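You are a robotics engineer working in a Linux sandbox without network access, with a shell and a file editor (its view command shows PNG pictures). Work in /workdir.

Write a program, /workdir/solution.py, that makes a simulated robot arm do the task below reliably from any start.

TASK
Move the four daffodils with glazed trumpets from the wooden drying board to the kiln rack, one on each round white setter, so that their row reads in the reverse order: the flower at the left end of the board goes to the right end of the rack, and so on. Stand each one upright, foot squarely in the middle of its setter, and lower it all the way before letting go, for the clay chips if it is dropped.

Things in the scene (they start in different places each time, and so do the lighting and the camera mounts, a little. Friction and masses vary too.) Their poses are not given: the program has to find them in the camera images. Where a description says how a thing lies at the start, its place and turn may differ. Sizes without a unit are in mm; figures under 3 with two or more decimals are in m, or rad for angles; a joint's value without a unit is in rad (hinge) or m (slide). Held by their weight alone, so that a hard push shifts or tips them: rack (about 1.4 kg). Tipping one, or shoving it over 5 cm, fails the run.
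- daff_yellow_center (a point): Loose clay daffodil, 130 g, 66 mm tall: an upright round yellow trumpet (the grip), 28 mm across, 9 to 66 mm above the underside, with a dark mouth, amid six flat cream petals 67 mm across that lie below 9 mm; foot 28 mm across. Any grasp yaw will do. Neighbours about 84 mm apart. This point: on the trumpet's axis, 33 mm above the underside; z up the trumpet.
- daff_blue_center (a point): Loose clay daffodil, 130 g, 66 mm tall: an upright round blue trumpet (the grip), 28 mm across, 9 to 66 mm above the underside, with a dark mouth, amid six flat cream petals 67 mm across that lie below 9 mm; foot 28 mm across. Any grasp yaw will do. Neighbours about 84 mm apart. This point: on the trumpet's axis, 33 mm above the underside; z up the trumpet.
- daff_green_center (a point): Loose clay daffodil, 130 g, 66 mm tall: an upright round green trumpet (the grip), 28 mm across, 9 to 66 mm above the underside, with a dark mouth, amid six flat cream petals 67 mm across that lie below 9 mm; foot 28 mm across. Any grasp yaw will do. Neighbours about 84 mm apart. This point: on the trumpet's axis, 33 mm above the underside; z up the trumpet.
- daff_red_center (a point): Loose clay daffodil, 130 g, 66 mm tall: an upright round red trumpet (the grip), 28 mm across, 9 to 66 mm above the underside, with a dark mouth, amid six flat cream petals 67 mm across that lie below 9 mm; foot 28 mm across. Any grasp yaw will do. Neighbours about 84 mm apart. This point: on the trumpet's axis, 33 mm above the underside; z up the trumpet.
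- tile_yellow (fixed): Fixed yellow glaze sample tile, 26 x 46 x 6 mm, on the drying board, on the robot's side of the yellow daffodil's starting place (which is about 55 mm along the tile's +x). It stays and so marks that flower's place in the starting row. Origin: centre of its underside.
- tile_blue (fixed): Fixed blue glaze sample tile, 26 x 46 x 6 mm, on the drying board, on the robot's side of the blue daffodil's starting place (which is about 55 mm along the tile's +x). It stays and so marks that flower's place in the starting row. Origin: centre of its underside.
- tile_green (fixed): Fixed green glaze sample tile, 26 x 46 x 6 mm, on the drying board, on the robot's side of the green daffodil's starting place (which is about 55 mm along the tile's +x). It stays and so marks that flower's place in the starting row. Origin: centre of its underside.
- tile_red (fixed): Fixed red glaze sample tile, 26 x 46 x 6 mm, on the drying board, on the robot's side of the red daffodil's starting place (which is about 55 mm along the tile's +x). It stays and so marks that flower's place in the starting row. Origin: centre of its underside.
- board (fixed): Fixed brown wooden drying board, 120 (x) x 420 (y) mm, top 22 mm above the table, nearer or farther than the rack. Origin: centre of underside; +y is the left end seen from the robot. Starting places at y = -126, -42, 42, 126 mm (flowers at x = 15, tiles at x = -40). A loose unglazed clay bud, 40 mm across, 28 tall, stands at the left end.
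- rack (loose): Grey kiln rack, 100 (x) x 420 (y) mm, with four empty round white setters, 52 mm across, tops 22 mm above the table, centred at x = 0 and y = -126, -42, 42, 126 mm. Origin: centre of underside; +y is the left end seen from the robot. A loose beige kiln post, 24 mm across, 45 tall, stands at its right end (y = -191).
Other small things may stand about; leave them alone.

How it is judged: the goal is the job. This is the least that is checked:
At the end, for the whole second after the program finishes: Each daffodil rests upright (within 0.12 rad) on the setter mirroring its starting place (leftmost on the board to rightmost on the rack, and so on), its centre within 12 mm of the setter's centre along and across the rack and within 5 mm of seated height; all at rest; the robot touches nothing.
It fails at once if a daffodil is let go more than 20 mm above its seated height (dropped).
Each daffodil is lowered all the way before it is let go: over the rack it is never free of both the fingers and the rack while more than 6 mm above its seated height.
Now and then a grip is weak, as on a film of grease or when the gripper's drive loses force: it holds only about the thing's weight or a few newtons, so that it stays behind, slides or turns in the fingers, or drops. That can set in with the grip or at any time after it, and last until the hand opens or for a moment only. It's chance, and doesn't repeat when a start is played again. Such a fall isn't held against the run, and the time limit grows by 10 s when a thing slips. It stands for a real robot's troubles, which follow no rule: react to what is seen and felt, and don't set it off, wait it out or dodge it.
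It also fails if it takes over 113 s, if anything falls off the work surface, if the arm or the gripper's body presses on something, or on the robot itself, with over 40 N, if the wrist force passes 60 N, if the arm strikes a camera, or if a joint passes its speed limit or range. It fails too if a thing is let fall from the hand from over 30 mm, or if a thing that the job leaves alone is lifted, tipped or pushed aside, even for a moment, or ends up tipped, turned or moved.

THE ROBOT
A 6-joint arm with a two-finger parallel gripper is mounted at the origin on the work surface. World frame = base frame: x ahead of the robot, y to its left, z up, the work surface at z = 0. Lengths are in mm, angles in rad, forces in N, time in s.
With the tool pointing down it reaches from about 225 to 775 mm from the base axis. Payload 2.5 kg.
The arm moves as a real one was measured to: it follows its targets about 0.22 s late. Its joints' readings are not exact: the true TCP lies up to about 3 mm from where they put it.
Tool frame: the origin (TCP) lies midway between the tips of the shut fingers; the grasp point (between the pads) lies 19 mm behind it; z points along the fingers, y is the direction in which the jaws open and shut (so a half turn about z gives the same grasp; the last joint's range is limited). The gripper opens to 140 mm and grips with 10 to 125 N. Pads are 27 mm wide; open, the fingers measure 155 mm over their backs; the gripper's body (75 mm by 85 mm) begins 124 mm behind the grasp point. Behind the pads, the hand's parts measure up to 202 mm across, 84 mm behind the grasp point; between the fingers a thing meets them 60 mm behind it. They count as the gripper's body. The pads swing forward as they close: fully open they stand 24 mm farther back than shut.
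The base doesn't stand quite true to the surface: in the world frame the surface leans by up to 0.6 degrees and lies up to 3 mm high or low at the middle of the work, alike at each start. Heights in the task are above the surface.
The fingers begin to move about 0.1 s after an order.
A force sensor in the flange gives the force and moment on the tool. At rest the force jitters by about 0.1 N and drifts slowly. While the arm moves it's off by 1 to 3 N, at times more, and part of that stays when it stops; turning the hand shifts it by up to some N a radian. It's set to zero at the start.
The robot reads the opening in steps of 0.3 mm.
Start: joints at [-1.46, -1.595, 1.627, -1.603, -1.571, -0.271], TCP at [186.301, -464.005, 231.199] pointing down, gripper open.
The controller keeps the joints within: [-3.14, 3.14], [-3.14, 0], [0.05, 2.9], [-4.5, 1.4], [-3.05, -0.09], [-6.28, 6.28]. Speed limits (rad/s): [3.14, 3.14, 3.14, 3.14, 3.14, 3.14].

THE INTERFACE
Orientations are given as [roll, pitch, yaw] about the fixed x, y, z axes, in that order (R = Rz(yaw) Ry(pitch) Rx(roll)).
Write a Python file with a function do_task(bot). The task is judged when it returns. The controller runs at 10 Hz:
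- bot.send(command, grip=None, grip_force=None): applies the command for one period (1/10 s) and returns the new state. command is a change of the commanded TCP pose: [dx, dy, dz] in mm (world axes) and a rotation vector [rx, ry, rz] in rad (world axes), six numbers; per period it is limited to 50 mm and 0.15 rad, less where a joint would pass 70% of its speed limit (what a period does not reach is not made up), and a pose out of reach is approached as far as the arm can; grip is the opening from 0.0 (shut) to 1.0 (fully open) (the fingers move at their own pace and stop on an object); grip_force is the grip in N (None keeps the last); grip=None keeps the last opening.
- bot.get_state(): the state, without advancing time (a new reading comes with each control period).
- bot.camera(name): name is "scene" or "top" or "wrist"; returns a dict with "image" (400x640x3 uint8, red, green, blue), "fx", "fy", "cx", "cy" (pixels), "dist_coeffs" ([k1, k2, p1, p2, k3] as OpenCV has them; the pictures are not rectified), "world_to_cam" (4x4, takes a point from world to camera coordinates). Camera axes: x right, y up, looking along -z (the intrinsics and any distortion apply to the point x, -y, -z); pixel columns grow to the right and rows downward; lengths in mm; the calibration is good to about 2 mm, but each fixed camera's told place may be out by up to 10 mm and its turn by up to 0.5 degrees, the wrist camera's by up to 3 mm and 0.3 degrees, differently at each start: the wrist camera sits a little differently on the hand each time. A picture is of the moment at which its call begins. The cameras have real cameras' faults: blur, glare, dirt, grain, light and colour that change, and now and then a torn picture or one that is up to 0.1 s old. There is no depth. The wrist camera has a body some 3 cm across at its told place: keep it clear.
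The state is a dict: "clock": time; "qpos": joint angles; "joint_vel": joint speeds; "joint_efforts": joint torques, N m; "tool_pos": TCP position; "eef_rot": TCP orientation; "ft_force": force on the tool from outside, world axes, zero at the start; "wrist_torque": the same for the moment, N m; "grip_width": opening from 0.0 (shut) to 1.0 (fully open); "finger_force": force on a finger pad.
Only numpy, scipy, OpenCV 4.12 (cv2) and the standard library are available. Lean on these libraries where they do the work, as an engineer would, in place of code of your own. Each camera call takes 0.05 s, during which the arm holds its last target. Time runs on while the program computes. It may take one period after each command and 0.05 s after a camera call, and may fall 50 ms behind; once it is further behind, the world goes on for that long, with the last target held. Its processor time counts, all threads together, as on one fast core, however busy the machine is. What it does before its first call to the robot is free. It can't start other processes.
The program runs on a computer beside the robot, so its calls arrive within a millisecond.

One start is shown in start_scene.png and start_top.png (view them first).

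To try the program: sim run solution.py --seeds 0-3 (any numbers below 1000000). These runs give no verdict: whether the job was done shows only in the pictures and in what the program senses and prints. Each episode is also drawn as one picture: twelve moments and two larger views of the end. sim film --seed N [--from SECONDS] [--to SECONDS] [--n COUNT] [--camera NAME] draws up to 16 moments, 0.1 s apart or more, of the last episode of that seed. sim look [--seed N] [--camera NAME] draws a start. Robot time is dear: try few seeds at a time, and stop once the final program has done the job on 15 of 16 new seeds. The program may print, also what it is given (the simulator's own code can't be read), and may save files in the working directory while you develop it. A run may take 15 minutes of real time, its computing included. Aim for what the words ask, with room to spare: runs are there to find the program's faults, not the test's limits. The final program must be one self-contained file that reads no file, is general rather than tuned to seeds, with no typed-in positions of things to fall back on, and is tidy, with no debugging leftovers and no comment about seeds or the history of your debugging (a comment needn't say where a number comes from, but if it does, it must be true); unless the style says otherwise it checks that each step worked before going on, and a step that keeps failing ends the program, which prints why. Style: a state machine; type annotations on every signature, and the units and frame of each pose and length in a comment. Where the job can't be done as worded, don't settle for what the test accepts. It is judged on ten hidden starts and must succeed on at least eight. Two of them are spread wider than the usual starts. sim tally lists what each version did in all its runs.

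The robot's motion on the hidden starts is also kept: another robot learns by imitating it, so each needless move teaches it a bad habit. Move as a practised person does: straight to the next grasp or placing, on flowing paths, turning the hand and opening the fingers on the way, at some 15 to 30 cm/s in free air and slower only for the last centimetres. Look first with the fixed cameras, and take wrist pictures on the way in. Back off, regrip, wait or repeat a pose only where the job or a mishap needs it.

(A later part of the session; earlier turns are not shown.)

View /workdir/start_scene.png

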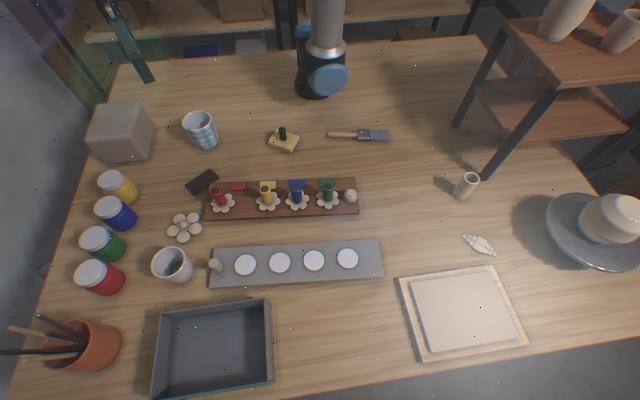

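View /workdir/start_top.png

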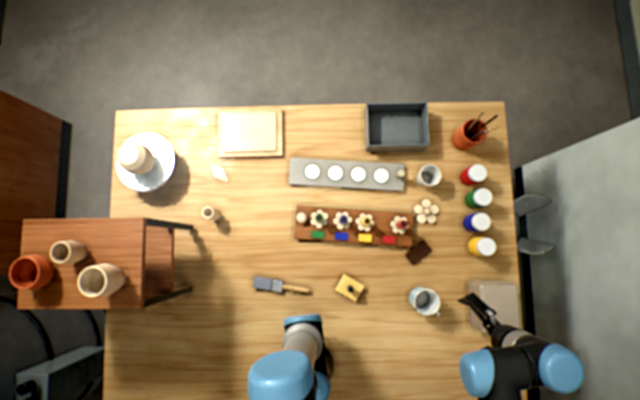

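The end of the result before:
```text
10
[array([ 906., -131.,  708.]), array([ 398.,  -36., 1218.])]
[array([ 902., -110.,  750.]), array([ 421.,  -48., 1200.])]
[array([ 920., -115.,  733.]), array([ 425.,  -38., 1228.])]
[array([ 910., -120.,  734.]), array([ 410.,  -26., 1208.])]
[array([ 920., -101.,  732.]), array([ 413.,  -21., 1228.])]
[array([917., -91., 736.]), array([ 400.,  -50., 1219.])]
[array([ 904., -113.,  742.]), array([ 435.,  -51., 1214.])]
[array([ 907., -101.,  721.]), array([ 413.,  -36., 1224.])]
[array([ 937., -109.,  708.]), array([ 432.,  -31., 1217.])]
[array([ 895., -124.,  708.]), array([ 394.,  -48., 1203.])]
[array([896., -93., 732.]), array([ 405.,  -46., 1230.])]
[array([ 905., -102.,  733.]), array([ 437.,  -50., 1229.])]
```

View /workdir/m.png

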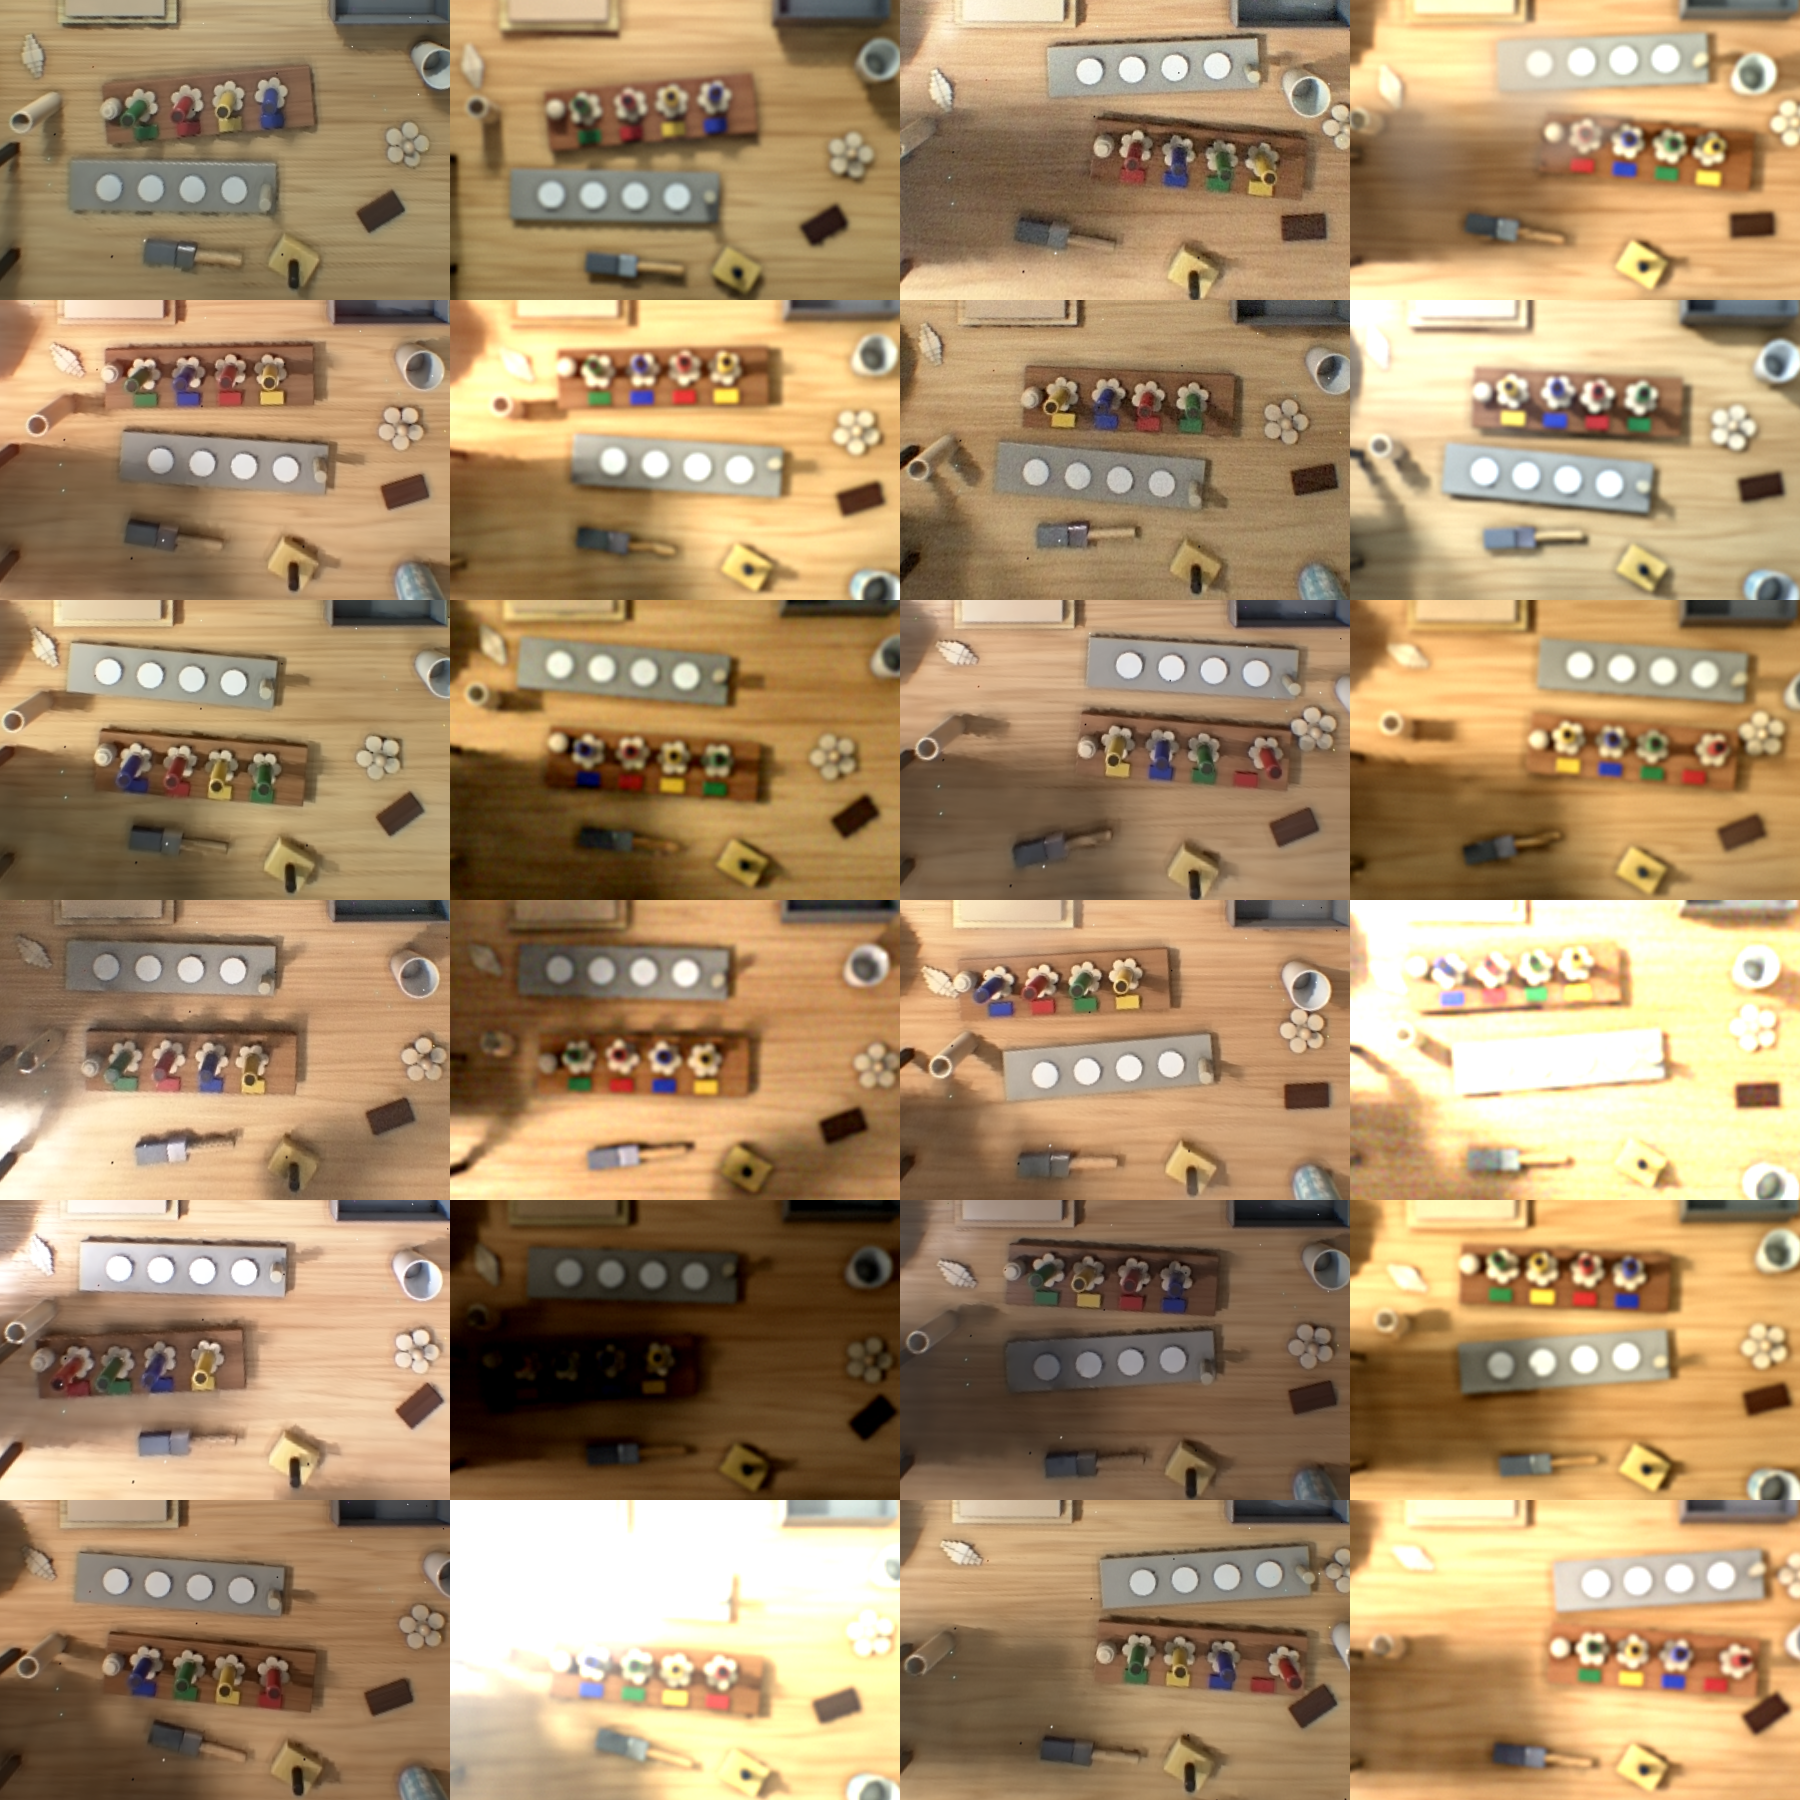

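```bash
cd /workdir; cat > vis0.py <<'E'
import pickle,glob,cv2,numpy as np,time,itertools
cv2.setNumThreads(1)
class View:
    def __init__(s,c):
        s.im=c['image'];s.T=np.array(c['world_to_cam']);s.c=c;s.eye=np.linalg.inv(s.T)[:3,3]
    def proj(s,P):
        c=s.c;T=s.T.astype('f4');P=np.asarray(P,'f4')
        q=P@T[:3,:3].T+T[:3,3]
        x=q[...,0]/-q[...,2];y=q[...,1]/q[...,2];k1,k2,p1,p2,k3=[float(k) for k in c['dist_coeffs']];r=x*x+y*y;f=1+r*(k1+r*(k2+r*k3))
        return np.stack([(x*f+2*p1*x*y+p2*(r+2*x*x))*c['fx']+c['cx'],(y*f+p1*(r+2*y*y)+2*p2*x*y)*c['fy']+c['cy']],-1).astype('f4')
RES=3.
X,Y=np.meshgrid(np.arange(200,820,RES),np.arange(-520,520,RES),indexing='ij')
def ortho(v,img,z): return cv2.remap(img,v.proj(np.stack([X,Y,X*0+z],-1)),None,1,borderMode=cv2.BORDER_REPLICATE)
def ring(a,b):
    n=int(b/RES)+1;r=np.hypot(*np.mgrid[-n:n+1,-n:n+1])*RES
    k=(np.clip((b-r)/RES+.5,0,1)*(np.clip((r-a)/RES+.5,0,1) if a else 1)).astype('f4');return k/k.sum()
def F(i,a,b): return cv2.filter2D(i,-1,ring(a,b))
def logim(v): return np.log(cv2.medianBlur(v.im,3).astype('f4')+8)
def rack(v):
    L=ortho(v,logim(v),22);g=L.mean(-1)
    a=F(g,0,21);b=F(g,31,42);va=F(g*g,0,21)-a*a;vb=F(g*g,31,42)-b*b
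    s=(a-b)/np.sqrt((a-b)**2+2*(va+vb)+.002)
    best=(-9,)
    for yaw in np.arange(-.7,.7,.015):
        t=0
        for y in(-126,-42,42,126):
            t=t+cv2.warpAffine(s,np.array([[1,0,-y*np.cos(yaw)/RES],[0,1,y*np.sin(yaw)/RES]]),s.shape[::-1])
        i=np.unravel_index(t.argmax(),t.shape)
        if t[i]/4>best[0]:best=(t[i]/4,X[i],Y[i],yaw)
    return best
def cols(L):
    r,g,b=cv2.split(L)
    return cv2.merge([np.clip((r-np.maximum(g,b)-.4)/.4,0,1),np.clip((g-np.maximum(r,b)+.03)/.25,0,1),np.clip((b-np.maximum(r,g)-.05)/.35,0,1),np.clip((g-b-1.0*np.abs(r-g)-.1)/.4,0,1)])
if __name__=='__main__':
  T=[]
  for f in sorted(glob.glob('d/start*')):
    d=pickle.load(open(f,'rb'))
    for n in('scene','top'):
        v=View(d[n][0]);t=time.time();r=rack(v)
        L=logim(v)
        p=np.array([[r[1]-y*np.sin(r[3])+dx,r[2]+y*np.cos(r[3]),20] for y in(-84,0,84) for dx in range(-30,31,10)])
        w=np.median(cv2.remap(L,v.proj(p[None]),None,1)[0],0);L=L-(w-w.mean())
        C=cols(L)
        tr=F(sum(ortho(v,C,z) for z in(40,52,64))/3,0,10)
        O=ortho(v,L,29);g=O[...,2]
        pet=F(g,17,30)-F(g,38,46)
        g=ortho(v,L,88).max(-1);mo=F(g,12,16)-F(g,0,8)
        S=tr*np.clip(pet,0,.6)[...,None]/.6
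        out=[]
        for k in range(4):
            s=S[...,k].copy();i=np.unravel_index(s.argmax(),s.shape);m=s[i];s[np.hypot(X-X[i],Y-Y[i])<45]=0
            out.append(f'({X[i]:.0f},{Y[i]:.0f}) {m:.2f}/{s.max():.2f}')
        print(n[:3],np.round(r,2),*out,round(time.time()-t,2))
        if n=='scene':
            o=ortho(v,C,40);T+= [(ortho(v,v.im,40)[::-1,::-1,::-1]),(np.clip(o[...,:3]+o[...,3:]*[1,1,0],0,1)*255).astype('u1')[::-1,::-1,::-1]]
  cv2.imwrite('m.png',np.vstack([np.hstack(T[i:i+4]) for i in range(0,24,4)]))
E
python3 vis0.py
```

View /workdir/m.png

```text
sce [ 9.90e-01  4.22e+02  1.07e+02 -1.00e-02] (602,74) 0.51/0.02 (593,164) 0.74/0.08 (617,-91) 0.73/0.09 (611,-7) 0.39/0.08 0.26
top [ 9.80e-01  4.10e+02  1.22e+02 -1.00e-02] (449,491) 0.34/0.25 (581,179) 0.45/0.06 (605,-79) 0.60/0.17 (296,488) 0.58/0.43 0.18
sce [ 9.70e-01  6.65e+02 -5.80e+01  5.00e-02] (509,-22) 0.72/0.00 (488,-193) 0.83/0.05 (500,-106) 0.89/0.22 (485,-271) 0.68/0.29 0.21
top [ 9.7e-01  6.8e+02 -5.5e+01  4.0e-02] (464,-280) 0.06/0.06 (509,-184) 0.73/0.11 (515,-106) 0.60/0.38 (503,-262) 0.79/0.18 0.2
sce [ 9.5e-01  4.7e+02  5.0e+00 -5.0e-02] (662,-10) 0.46/0.09 (623,131) 0.10/0.04 (623,80) 0.34/0.08 (653,158) 0.40/0.30 0.19
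top [ 9.5e-01  4.7e+02 -1.0e+00 -7.0e-02] (665,-19) 0.70/0.14 (653,158) 0.19/0.10 (659,68) 0.52/0.29 (659,-100) 0.65/0.54 0.18
sce [ 9.90e-01  4.46e+02  5.30e+01 -8.00e-02] (614,-49) 0.84/0.05 (608,-133) 0.93/0.04 (617,35) 0.88/0.37 (617,119) 0.78/0.19 0.18
top [ 9.60e-01  4.43e+02  5.60e+01 -1.00e-01] (608,-46) 0.28/0.10 (602,-130) 0.70/0.08 (617,35) 0.69/0.47 (572,134) 0.22/0.22 0.16
sce [ 9.80e-01  6.47e+02  1.07e+02 -8.00e-02] (479,89) 0.84/0.04 (464,-79) 0.71/0.03 (482,179) 0.93/0.09 (470,8) 0.70/0.21 0.18
top [ 9.80e-01  6.59e+02  1.07e+02 -8.00e-02] (494,83) 0.80/0.29 (479,-76) 0.76/0.10 (497,176) 0.67/0.40 (485,-1) 0.94/0.61 0.17
sce [ 9.80e-01  6.62e+02 -1.36e+02 -7.00e-02] (497,-277) 0.68/0.10 (503,-157) 0.53/0.04 (512,-73) 0.61/0.17 (521,11) 0.70/0.15 0.15
top [ 9.80e-01  6.62e+02 -1.33e+02 -7.00e-02] (500,-274) 0.61/0.24 (506,-151) 0.67/0.08 (515,-73) 0.63/0.36 (524,11) 0.76/0.49 0.2
sce [ 9.60e-01  6.65e+02  1.10e+02 -2.00e-02] (488,110) 0.09/0.00 (491,197) 0.24/0.20 (485,29) 0.32/0.03 (482,-52) 0.32/0.05 0.25
top [ 9.80e-01  6.59e+02  1.07e+02 -2.00e-02] (491,107) 0.76/0.28 (488,191) 0.61/0.45 (485,20) 0.66/0.27 (482,-64) 0.72/0.62 0.24
sce [9.80e-01 4.61e+02 3.20e+01 8.00e-02] (641,164) 0.64/0.17 (647,80) 0.71/0.15 (638,254) 0.52/0.39 (656,-1) 0.52/0.22 0.2
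top [5.00e-01 5.21e+02 3.08e+02 7.00e-01] (620,149) 0.01/0.00 (665,77) 0.79/0.47 (659,251) 0.40/0.32 (674,-4) 0.54/0.18 0.17
sce [ 9.30e-01  6.59e+02  8.60e+01 -2.00e-02] (479,293) 0.83/0.13 (479,215) 0.37/0.09 (485,128) 0.52/0.09 (488,35) 0.60/0.36 0.17
top [ 9.80e-01  6.53e+02  8.60e+01 -2.00e-02] (674,-430) 0.54/0.36 (734,518) 0.22/0.10 (290,107) 0.47/0.43 (482,23) 0.58/0.57 0.18
sce [9.70e-01 4.73e+02 2.90e+01 7.00e-02] (653,-19) 0.31/0.01 (662,152) 0.60/0.24 (644,-100) 0.55/0.13 (656,71) 0.32/0.23 0.18
top [9.70e-01 4.79e+02 2.30e+01 7.00e-02] (659,-25) 0.77/0.19 (665,146) 0.68/0.22 (650,-106) 0.78/0.34 (659,65) 0.76/0.57 0.16
sce [ 9.80e-01  6.29e+02  9.20e+01 -7.00e-02] (461,-97) 0.96/0.08 (473,71) 0.97/0.03 (479,158) 0.96/0.26 (464,-10) 0.87/0.39 0.16
top [ 4.90e-01  3.62e+02  1.04e+02 -5.00e-02] (416,-76) 0.00/0.00 (455,2) 0.18/0.09 (476,161) 0.32/0.29 (461,-7) 0.04/0.01 0.16
sce [ 9.80e-01  6.44e+02 -1.63e+02  7.00e-02] (476,-316) 0.68/0.09 (503,-28) 0.77/0.03 (488,-196) 0.61/0.11 (497,-109) 0.47/0.18 0.18
top [ 9.60e-01  6.41e+02 -1.66e+02  7.00e-02] (479,-322) 0.67/0.06 (503,-37) 0.59/0.18 (491,-199) 0.70/0.28 (494,-112) 0.61/0.27 0.19
```

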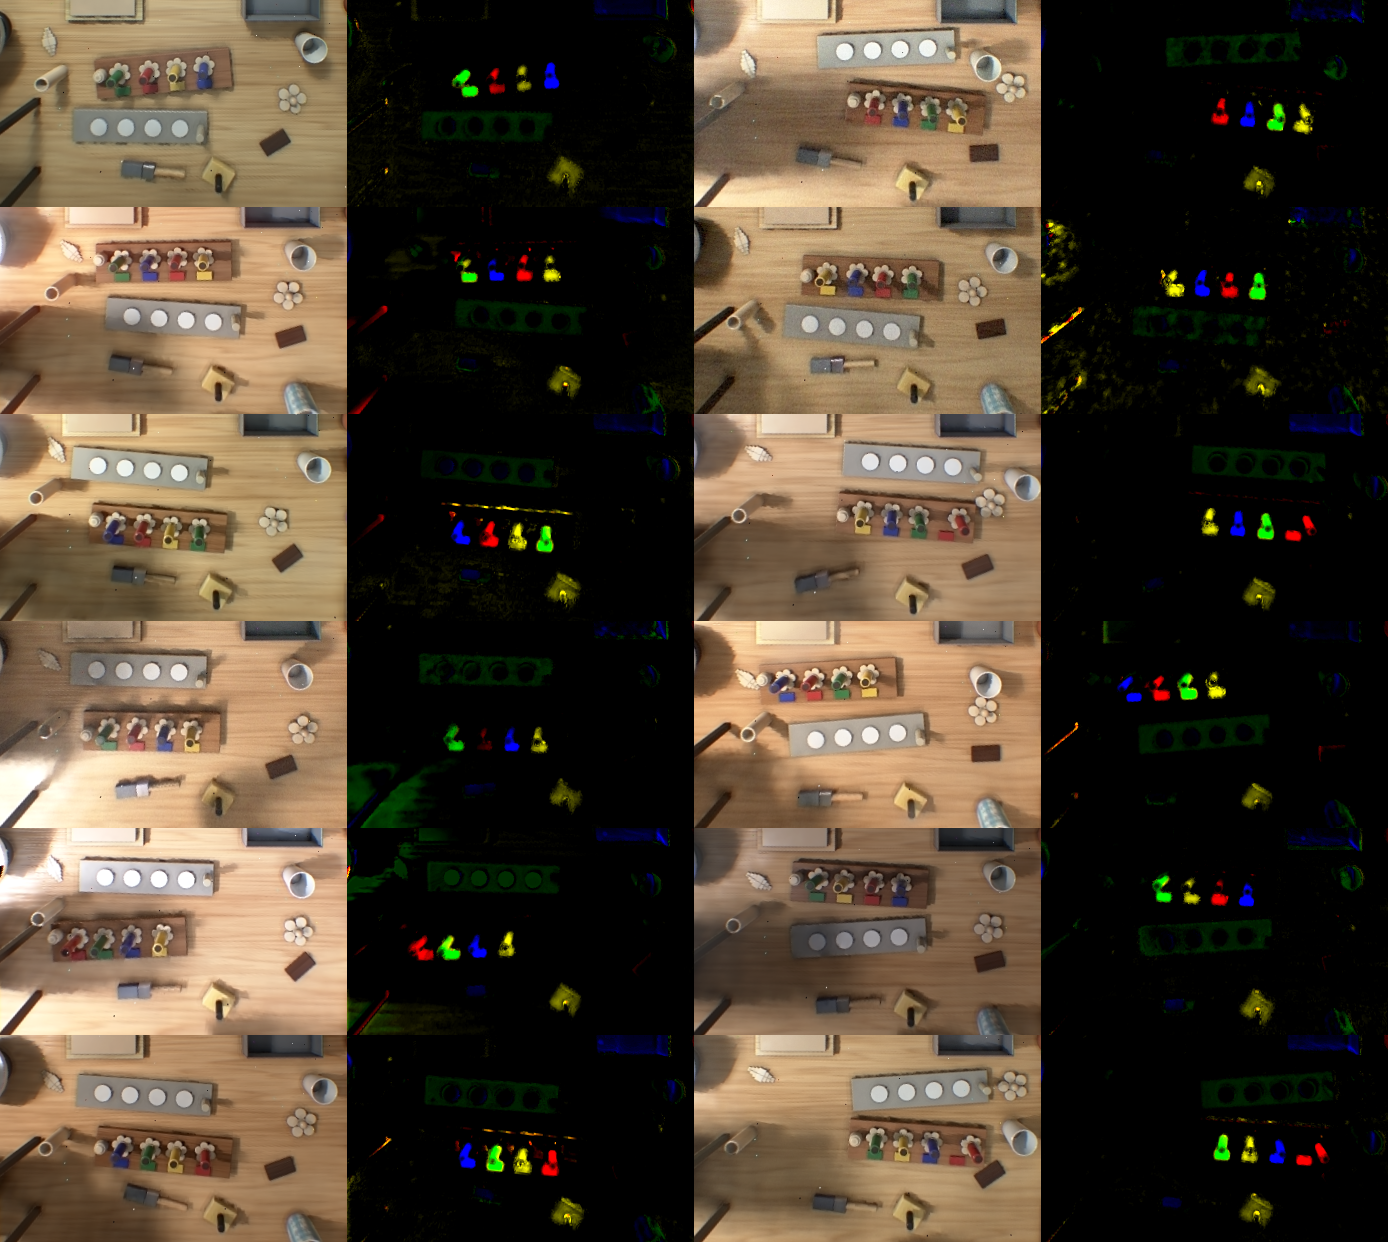

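```bash
cd /workdir; cat > probe2.py <<'E'
import pickle,time,numpy as np
from scipy.spatial.transform import Rotation as R
def do_task(bot):
    log=[];s=bot.get_state();cur=s['tool_pos'].copy();yaw=s['eef_rot'][2]
    def snap(n='wrist'):
        st=bot.get_state();log.append((n,st,bot.camera(n)))
    def go(p,y,T,g=None,every=0):
        nonlocal cur,yaw
        p0=cur.copy();y0=yaw;n=int(T*10)
        for i in range(1,n+5):
            u=min(i/n,1);u=u*u*(3-2*u);q=p0+(np.array(p)-p0)*u;w=y0+(y-y0)*u
            st=bot.send([*(q-cur),0,0,w-yaw],g);cur=q;yaw=w;log.append(('cmd',st,(*q,w)))
            if every and i%every==0:snap()
        snap()
    snap('scene');snap('top')
    go([492,-267,150],-1.62,2.0,.45,3)
    go([492,-267,105],-1.62,.6)
    go([507,-106,105],-1.62,1.2,None,3)
    go([515,-20,105],-1.62,.8)
    go([668,70,110],-1.52,1.4,None,3)
    go([668,70,65],-1.52,.8,.2)
    snap('scene');snap('top')
    pickle.dump(log,open('d/hover.pkl','wb'))
E
sim run probe2.py --seeds 0; python3 -c "
import pickle,numpy as np,cv2
from scipy.spatial.transform import Rotation as R
np.set_printoptions(precision=2,suppress=True,linewidth=200)
L=pickle.load(open('d/hover.pkl','rb'));I=[]
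for n,s,c in L:
    if n=='cmd':print(round(s['clock'],2),np.array(c),s['tool_pos'],s['eef_rot'][2].round(3),s['ft_force'],round(s['grip_width']*140,1))
    elif n=='wrist':
        Rt=R.from_euler('xyz',s['eef_rot']).as_matrix();e=np.linalg.inv(c['world_to_cam'])[:3,3];print('   cam',len(I),s['clock'],Rt.T@(e-s['tool_pos']));I.append(c['image'][...,::-1])
I=I[2:]
I=[I[k] for k in (1,3,5,6,7,9,11,13,14,16,18,len(I)-1)]
cv2.imwrite('m.png',np.vstack([np.hstack(I[i:i+3]) for i in range(0,12,3)]))
"
```

View /workdir/m.png

```text
seed 0: ran (11.95 s)
  peaks (forces smoothed over 0.04 s; joint_speed as a share of its limit): {'wrist_N': 0.92, 'joint_speed': 0.26}
seed 0 drawn, picture: /workdir/pics/film_13_0.png
1 run
0.2 [ 188.52 -462.58  230.61   -1.19] [ 186.4  -463.94  231.18] -1.189 [-0.85 -0.09 -0.45] 140.0
0.3 [ 194.86 -458.49  228.93   -1.2 ] [ 187.4  -463.32  230.9 ] -1.191 [-1.36 -1.25 -0.1 ] 117.6
0.4 [ 204.87 -452.04  226.27   -1.22] [ 190.7  -461.23  230.02] -1.196 [-0.96 -0.54  0.45] 92.7
   cam 0 0.4 [  69.12  -12.87 -223.05]
0.55 [ 218.09 -443.52  222.75   -1.23] [ 199.73 -455.46  227.63] -1.208 [-0.98 -0.26 -0.77] 63.2
0.65 [ 234.07 -433.22  218.51   -1.26] [ 208.16 -450.16  225.4 ] -1.22 [-1.01  0.57  0.64] 62.9
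0.75 [ 252.33 -421.45  213.66   -1.28] [ 220.24 -442.58  222.23] -1.237 [-1.53 -0.68  0.7 ] 62.9
   cam 1 0.75 [  69.12  -12.87 -223.05]
0.9 [ 272.43 -408.5   208.32   -1.31] [ 241.13 -429.22  216.71] -1.266 [-0.34 -0.43 -0.29] 62.9
1.0 [ 293.91 -394.66  202.62   -1.34] [ 255.88 -419.89  212.81] -1.287 [-0.5  -0.32 -0.79] 62.9
1.1 [ 316.3  -380.23  196.67   -1.37] [ 273.91 -408.53  208.05] -1.312 [ 0.25 -0.29 -0.59] 62.9
   cam 2 1.1 [  69.12  -12.87 -223.06]
1.25 [ 339.15 -365.5   190.6    -1.4 ] [ 301.68 -390.67  200.71] -1.351 [ 0.32 -0.89  0.3 ] 62.9
1.35 [ 362.   -350.78  184.53   -1.44] [ 319.48 -379.28  195.94] -1.376 [ 0.22 -0.44 -1.28] 62.9
1.45 [ 384.39 -336.35  178.58   -1.47] [ 339.74 -366.41  190.62] -1.405 [ 0.72 -1.68 -0.55] 62.9
   cam 3 1.45 [  69.12  -12.87 -223.05]
1.6 [ 405.87 -322.51  172.88   -1.5 ] [ 368.99 -347.38  182.82] -1.446 [ 1.66  0.69 -0.77] 62.9
1.7 [ 425.97 -309.55  167.54   -1.53] [ 386.58 -336.04  178.19] -1.471 [ 1.24 -1.13 -0.24] 62.9
1.8 [ 444.23 -297.78  162.69   -1.55] [ 405.4  -323.95  173.22] -1.498 [ 1.54 -1.05 -0.51] 62.9
   cam 4 1.8 [  69.12  -12.87 -223.06]
1.95 [ 460.21 -287.49  158.44   -1.58] [ 430.85 -307.24  166.38] -1.533 [ 3.55 -0.24 -0.87] 62.9
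2.05 [ 473.43 -278.97  154.93   -1.59] [ 444.93 -298.06  162.66] -1.553 [ 3.48 -1.44 -0.22] 62.9
2.15 [ 483.44 -272.52  152.27   -1.61] [ 458.64 -289.12  159.01] -1.573 [ 1.99 -0.13 -0.64] 62.9
   cam 5 2.15 [  69.13  -12.87 -223.06]
2.3 [ 489.78 -268.43  150.59   -1.62] [ 474.97 -278.3   154.57] -1.595 [ 2.53  0.02 -0.13] 62.9
2.4 [ 492.   -267.    150.     -1.62] [ 482.23 -273.49  152.62] -1.606 [ 2.91 -0.63 -0.91] 62.9
2.5 [ 492.   -267.    150.     -1.62] [ 487.25 -270.14  151.28] -1.613 [ 2.98 -1.4  -0.9 ] 62.9
   cam 6 2.5 [  69.13  -12.87 -223.06]
2.65 [ 492.   -267.    150.     -1.62] [ 490.66 -267.86  150.33] -1.618 [ 3.64 -1.32 -0.58] 62.9
2.75 [ 492.   -267.    150.     -1.62] [ 491.45 -267.34  150.13] -1.619 [ 2.34 -1.44 -0.61] 62.9
2.85 [ 492.   -267.    150.     -1.62] [ 491.78 -267.13  150.04] -1.62 [ 2.38 -1.87 -0.42] 62.9
   cam 7 2.85 [  69.13  -12.87 -223.06]
   cam 8 2.9 [  69.13  -12.87 -223.06]
3.05 [ 492.   -267.    146.67   -1.62] [ 491.99 -267.04  149.9 ] -1.62 [ 3.53 -1.49 -0.31] 62.9
3.15 [ 492.   -267.    138.33   -1.62] [ 492.06 -267.08  148.47] -1.62 [ 3.18 -1.82 -0.58] 62.9
3.25 [ 492.   -267.    127.5    -1.62] [ 492.11 -267.1   144.09] -1.62 [ 3.21 -1.52  1.18] 62.9
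3.35 [ 492.   -267.    116.67   -1.62] [ 492.15 -267.13  136.65] -1.62 [ 2.69 -2.19  0.8 ] 62.9
3.45 [ 492.   -267.    108.33   -1.62] [ 492.15 -267.13  127.37] -1.62 [ 2.52 -0.97  1.07] 62.9
3.55 [ 492.   -267.    105.     -1.62] [ 492.08 -267.08  118.26] -1.62 [ 2.9  -1.49 -0.9 ] 62.9
3.65 [ 492.   -267.    105.     -1.62] [ 491.99 -267.    111.47] -1.62 [ 2.66 -0.82 -0.83] 62.9
3.75 [ 492.   -267.    105.     -1.62] [ 491.99 -266.99  107.82] -1.62 [ 2.9  -0.78 -1.38] 62.9
3.85 [ 492.   -267.    105.     -1.62] [ 491.97 -266.98  106.14] -1.62 [ 2.74 -1.67  0.27] 62.9
3.95 [ 492.   -267.    105.     -1.62] [ 491.99 -266.99  105.46] -1.62 [ 2.61 -1.11 -0.  ] 62.9
   cam 9 3.95 [  69.12  -12.87 -223.06]
4.1 [ 492.3  -263.83  105.     -1.62] [ 492.01 -266.87  105.12] -1.62 [ 2.54 -1.28  0.13] 62.9
4.2 [ 493.11 -255.07  105.     -1.62] [ 492.14 -265.47  105.03] -1.62 [ 2.96 -1.49  0.33] 62.9
4.3 [ 494.34 -241.84  105.     -1.62] [ 492.58 -260.91  104.98] -1.62 [ 3.4  -2.21 -0.86] 62.9
   cam 10 4.3 [  69.12  -12.87 -223.06]
4.45 [ 495.89 -225.26  105.     -1.62] [ 493.79 -248.83  105.  ] -1.62 [ 3.39 -1.99 -0.87] 62.9
4.55 [ 497.64 -206.44  105.     -1.62] [ 494.86 -238.1   105.  ] -1.62 [ 3.42 -1.32 -0.87] 62.9
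4.65 [ 499.5  -186.5   105.     -1.62] [ 496.36 -223.47  105.01] -1.62 [ 3.51 -1.93 -0.74] 62.9
   cam 11 4.65 [  69.12  -12.87 -223.05]
4.8 [ 501.36 -166.56  105.     -1.62] [ 498.68 -199.55  105.05] -1.62 [ 2.75 -1.7  -0.8 ] 62.9
4.9 [ 503.11 -147.74  105.     -1.62] [ 500.15 -184.11  105.04] -1.62 [ 3.21 -2.29 -0.25] 62.9
5.0 [ 504.66 -131.16  105.     -1.62] [ 501.8  -166.95  105.03] -1.62 [ 3.06 -1.97 -0.56] 62.9
   cam 12 5.0 [  69.12  -12.87 -223.05]
5.15 [ 505.89 -117.93  105.     -1.62] [ 503.91 -143.57  105.06] -1.62 [ 1.02 -1.7  -0.56] 62.9
5.25 [ 506.7  -109.17  105.     -1.62] [ 504.97 -131.31  105.05] -1.62 [ 2.41 -3.37 -0.27] 62.9
5.35 [ 507.   -106.    105.     -1.62] [ 505.88 -120.57  105.03] -1.62 [ 3.19 -0.77  1.07] 62.9
   cam 13 5.35 [  69.12  -12.87 -223.06]
5.5 [ 507.   -106.    105.     -1.62] [ 506.68 -110.66  105.03] -1.62 [ 2.66 -1.38 -1.02] 62.9
5.6 [ 507.   -106.    105.     -1.62] [ 506.87 -107.96  105.02] -1.62 [ 2.34 -1.33 -0.28] 62.9
5.7 [ 507.   -106.    105.     -1.62] [ 506.95 -106.8   105.01] -1.62 [ 2.72 -1.69 -0.68] 62.9
   cam 14 5.7 [  69.12  -12.87 -223.06]
5.85 [ 507.   -106.    105.     -1.62] [ 506.99 -106.2   105.01] -1.62 [ 3.15 -1.36 -0.6 ] 62.9
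   cam 15 5.85 [  69.12  -12.87 -223.05]
6.0 [ 507.34 -102.3   105.     -1.62] [ 507.01 -105.91  105.  ] -1.62 [ 3.75 -1.37 -0.27] 62.9
6.1 [508.25 -92.56 105.    -1.62] [ 507.18 -104.25  104.99] -1.62 [ 2.99 -0.93 -0.55] 62.9
6.2 [509.53 -78.79 105.    -1.62] [507.68 -99.15 104.97] -1.62 [ 3.45 -2.34 -0.02] 62.9
6.3 [511.   -63.   105.    -1.62] [508.62 -90.   104.98] -1.62 [ 1.96 -2.29 -0.12] 62.9
6.4 [512.47 -47.21 105.    -1.62] [509.88 -77.56 104.99] -1.62 [ 2.53 -1.97 -0.6 ] 62.9
6.5 [513.75 -33.44 105.    -1.62] [511.28 -63.31 105.  ] -1.62 [ 1.86 -1.92 -0.62] 62.9
6.6 [514.66 -23.7  105.    -1.62] [512.63 -49.06 105.01] -1.62 [ 2.83 -2.27 -0.25] 62.9
6.7 [515.   -20.   105.    -1.62] [513.72 -36.72 105.01] -1.62 [ 4.33 -0.71 -0.04] 62.9
6.8 [515.   -20.   105.    -1.62] [514.42 -28.1  105.02] -1.62 [ 2.27 -0.71 -0.46] 62.9
6.9 [515.   -20.   105.    -1.62] [514.76 -23.49 105.02] -1.62 [ 2.59 -1.45  1.61] 62.9
7.0 [515.   -20.   105.    -1.62] [514.9  -21.44 105.01] -1.62 [ 2.5  -0.97 -0.63] 62.9
7.1 [515.   -20.   105.    -1.62] [514.96 -20.58 105.  ] -1.62 [ 2.55 -0.94 -0.28] 62.9
   cam 16 7.1 [  69.13  -12.87 -223.05]
7.25 [517.23 -18.69 105.07  -1.62] [515.08 -20.1  105.  ] -1.62 [ 2.75 -1.39 -0.92] 62.9
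7.35 [523.48 -15.01 105.28  -1.61] [516.1  -19.41 105.05] -1.619 [ 2.97 -1.62  0.05] 62.9
7.45 [533.07  -9.37 105.59  -1.61] [519.35 -17.49 105.13] -1.617 [ 2.76 -1.96 -0.8 ] 62.9
   cam 17 7.45 [  69.12  -12.87 -223.05]
7.6 [545.33  -2.16 105.99  -1.6 ] [528.07 -12.44 105.51] -1.612 [ 2.85 -1.44 -0.73] 62.9
7.7 [559.61   6.24 106.46  -1.59] [535.97  -7.88 105.83] -1.606 [ 2.14 -1.15 -1.  ] 62.9
7.8 [575.22  15.42 106.97  -1.58] [546.96  -1.58 106.3 ] -1.599 [ 2.4  -1.26 -0.15] 62.9
   cam 18 7.8 [  69.12  -12.87 -223.06]
7.95 [591.5   25.   107.5   -1.57] [565.27   9.12 106.9 ] -1.587 [ 1.51 -0.86  0.43] 62.9
8.05 [607.78  34.58 108.03  -1.56] [577.6   16.33 107.35] -1.579 [ 2.14 -0.57 -1.  ] 62.9
8.15 [623.39  43.76 108.54  -1.55] [591.92  24.62 107.91] -1.57 [ 1.56 -1.89 -0.34] 62.9
   cam 19 8.15 [  69.12  -12.87 -223.05]
8.3 [637.67  52.16 109.01  -1.54] [612.5   36.8  108.48] -1.556 [ 2.81 -1.08 -0.5 ] 62.9
8.4 [649.93  59.37 109.41  -1.53] [624.51  43.93 108.85] -1.549 [ 1.83 -1.07  0.27] 62.9
8.5 [659.52  65.01 109.72  -1.53] [636.74  51.14 109.26] -1.541 [ 2.7  -0.05 -0.45] 62.9
   cam 20 8.5 [  69.13  -12.87 -223.06]
8.65 [665.77  68.69 109.93  -1.52] [651.75  60.14 109.6 ] -1.531 [ 2.34 -1.97 -0.55] 62.9
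8.75 [668.    70.   110.    -1.52] [658.59  64.28 109.74] -1.526 [ 3.02 -0.23 -0.63] 62.9
8.85 [668.    70.   110.    -1.52] [663.41  67.21 109.92] -1.523 [ 2.07 -0.37 -0.46] 62.9
   cam 21 8.85 [  69.12  -12.87 -223.06]
9.0 [668.    70.   110.    -1.52] [666.7   69.22 109.92] -1.521 [ 1.63 -1.48  0.15] 62.9
9.1 [668.    70.   110.    -1.52] [667.47  69.69 109.96] -1.52 [ 1.35 -1.13 -0.5 ] 62.9
9.2 [668.    70.   110.    -1.52] [667.78  69.87 109.98] -1.52 [ 1.71 -1.37 -0.22] 62.9
   cam 22 9.2 [  69.12  -12.87 -223.05]
   cam 23 9.25 [  69.12  -12.87 -223.05]
9.4 [668.    70.   108.07  -1.52] [667.98  69.98 109.93] -1.52 [ 1.93 -1.31  0.04] 62.9
9.5 [668.    70.   102.97  -1.52] [668.05  69.99 109.12] -1.52 [ 2.03 -1.01 -0.52] 40.5
9.6 [668.    70.    95.76  -1.52] [668.09  69.99 106.47] -1.52 [ 2.4  -1.54  0.99] 28.2
9.7 [668.    70.    87.5   -1.52] [668.1   69.99 101.66] -1.52 [ 2.55 -1.08  0.03] 27.9
9.8 [668.    70.    79.24  -1.52] [668.13  69.99  95.15] -1.52 [ 2.76 -0.42  0.58] 27.9
9.9 [668.    70.    72.03  -1.52] [668.12  69.99  87.66] -1.52 [ 1.72 -0.37  0.33] 27.9
10.0 [668.    70.    66.93  -1.52] [668.07  69.99  80.16] -1.52 [ 2.   -0.49 -0.8 ] 27.9
10.1 [668.    70.    65.    -1.52] [668.02  70.    73.67] -1.52 [ 2.86 -0.51  0.91] 27.9
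10.2 [668.    70.    65.    -1.52] [668.01  70.    69.2 ] -1.52 [ 1.71 -1.02 -0.92] 27.9
10.3 [668.    70.    65.    -1.52] [667.95  70.    66.75] -1.52 [ 2.69 -1.22  0.3 ] 27.9
10.4 [668.    70.    65.    -1.52] [667.97  70.    65.72] -1.52 [ 2.15 -0.39  0.18] 27.9
10.5 [668.    70.    65.    -1.52] [667.99  70.    65.29] -1.52 [ 2.36 -0.09  0.27] 27.9
   cam 24 10.5 [  69.12  -12.87 -223.05]
```

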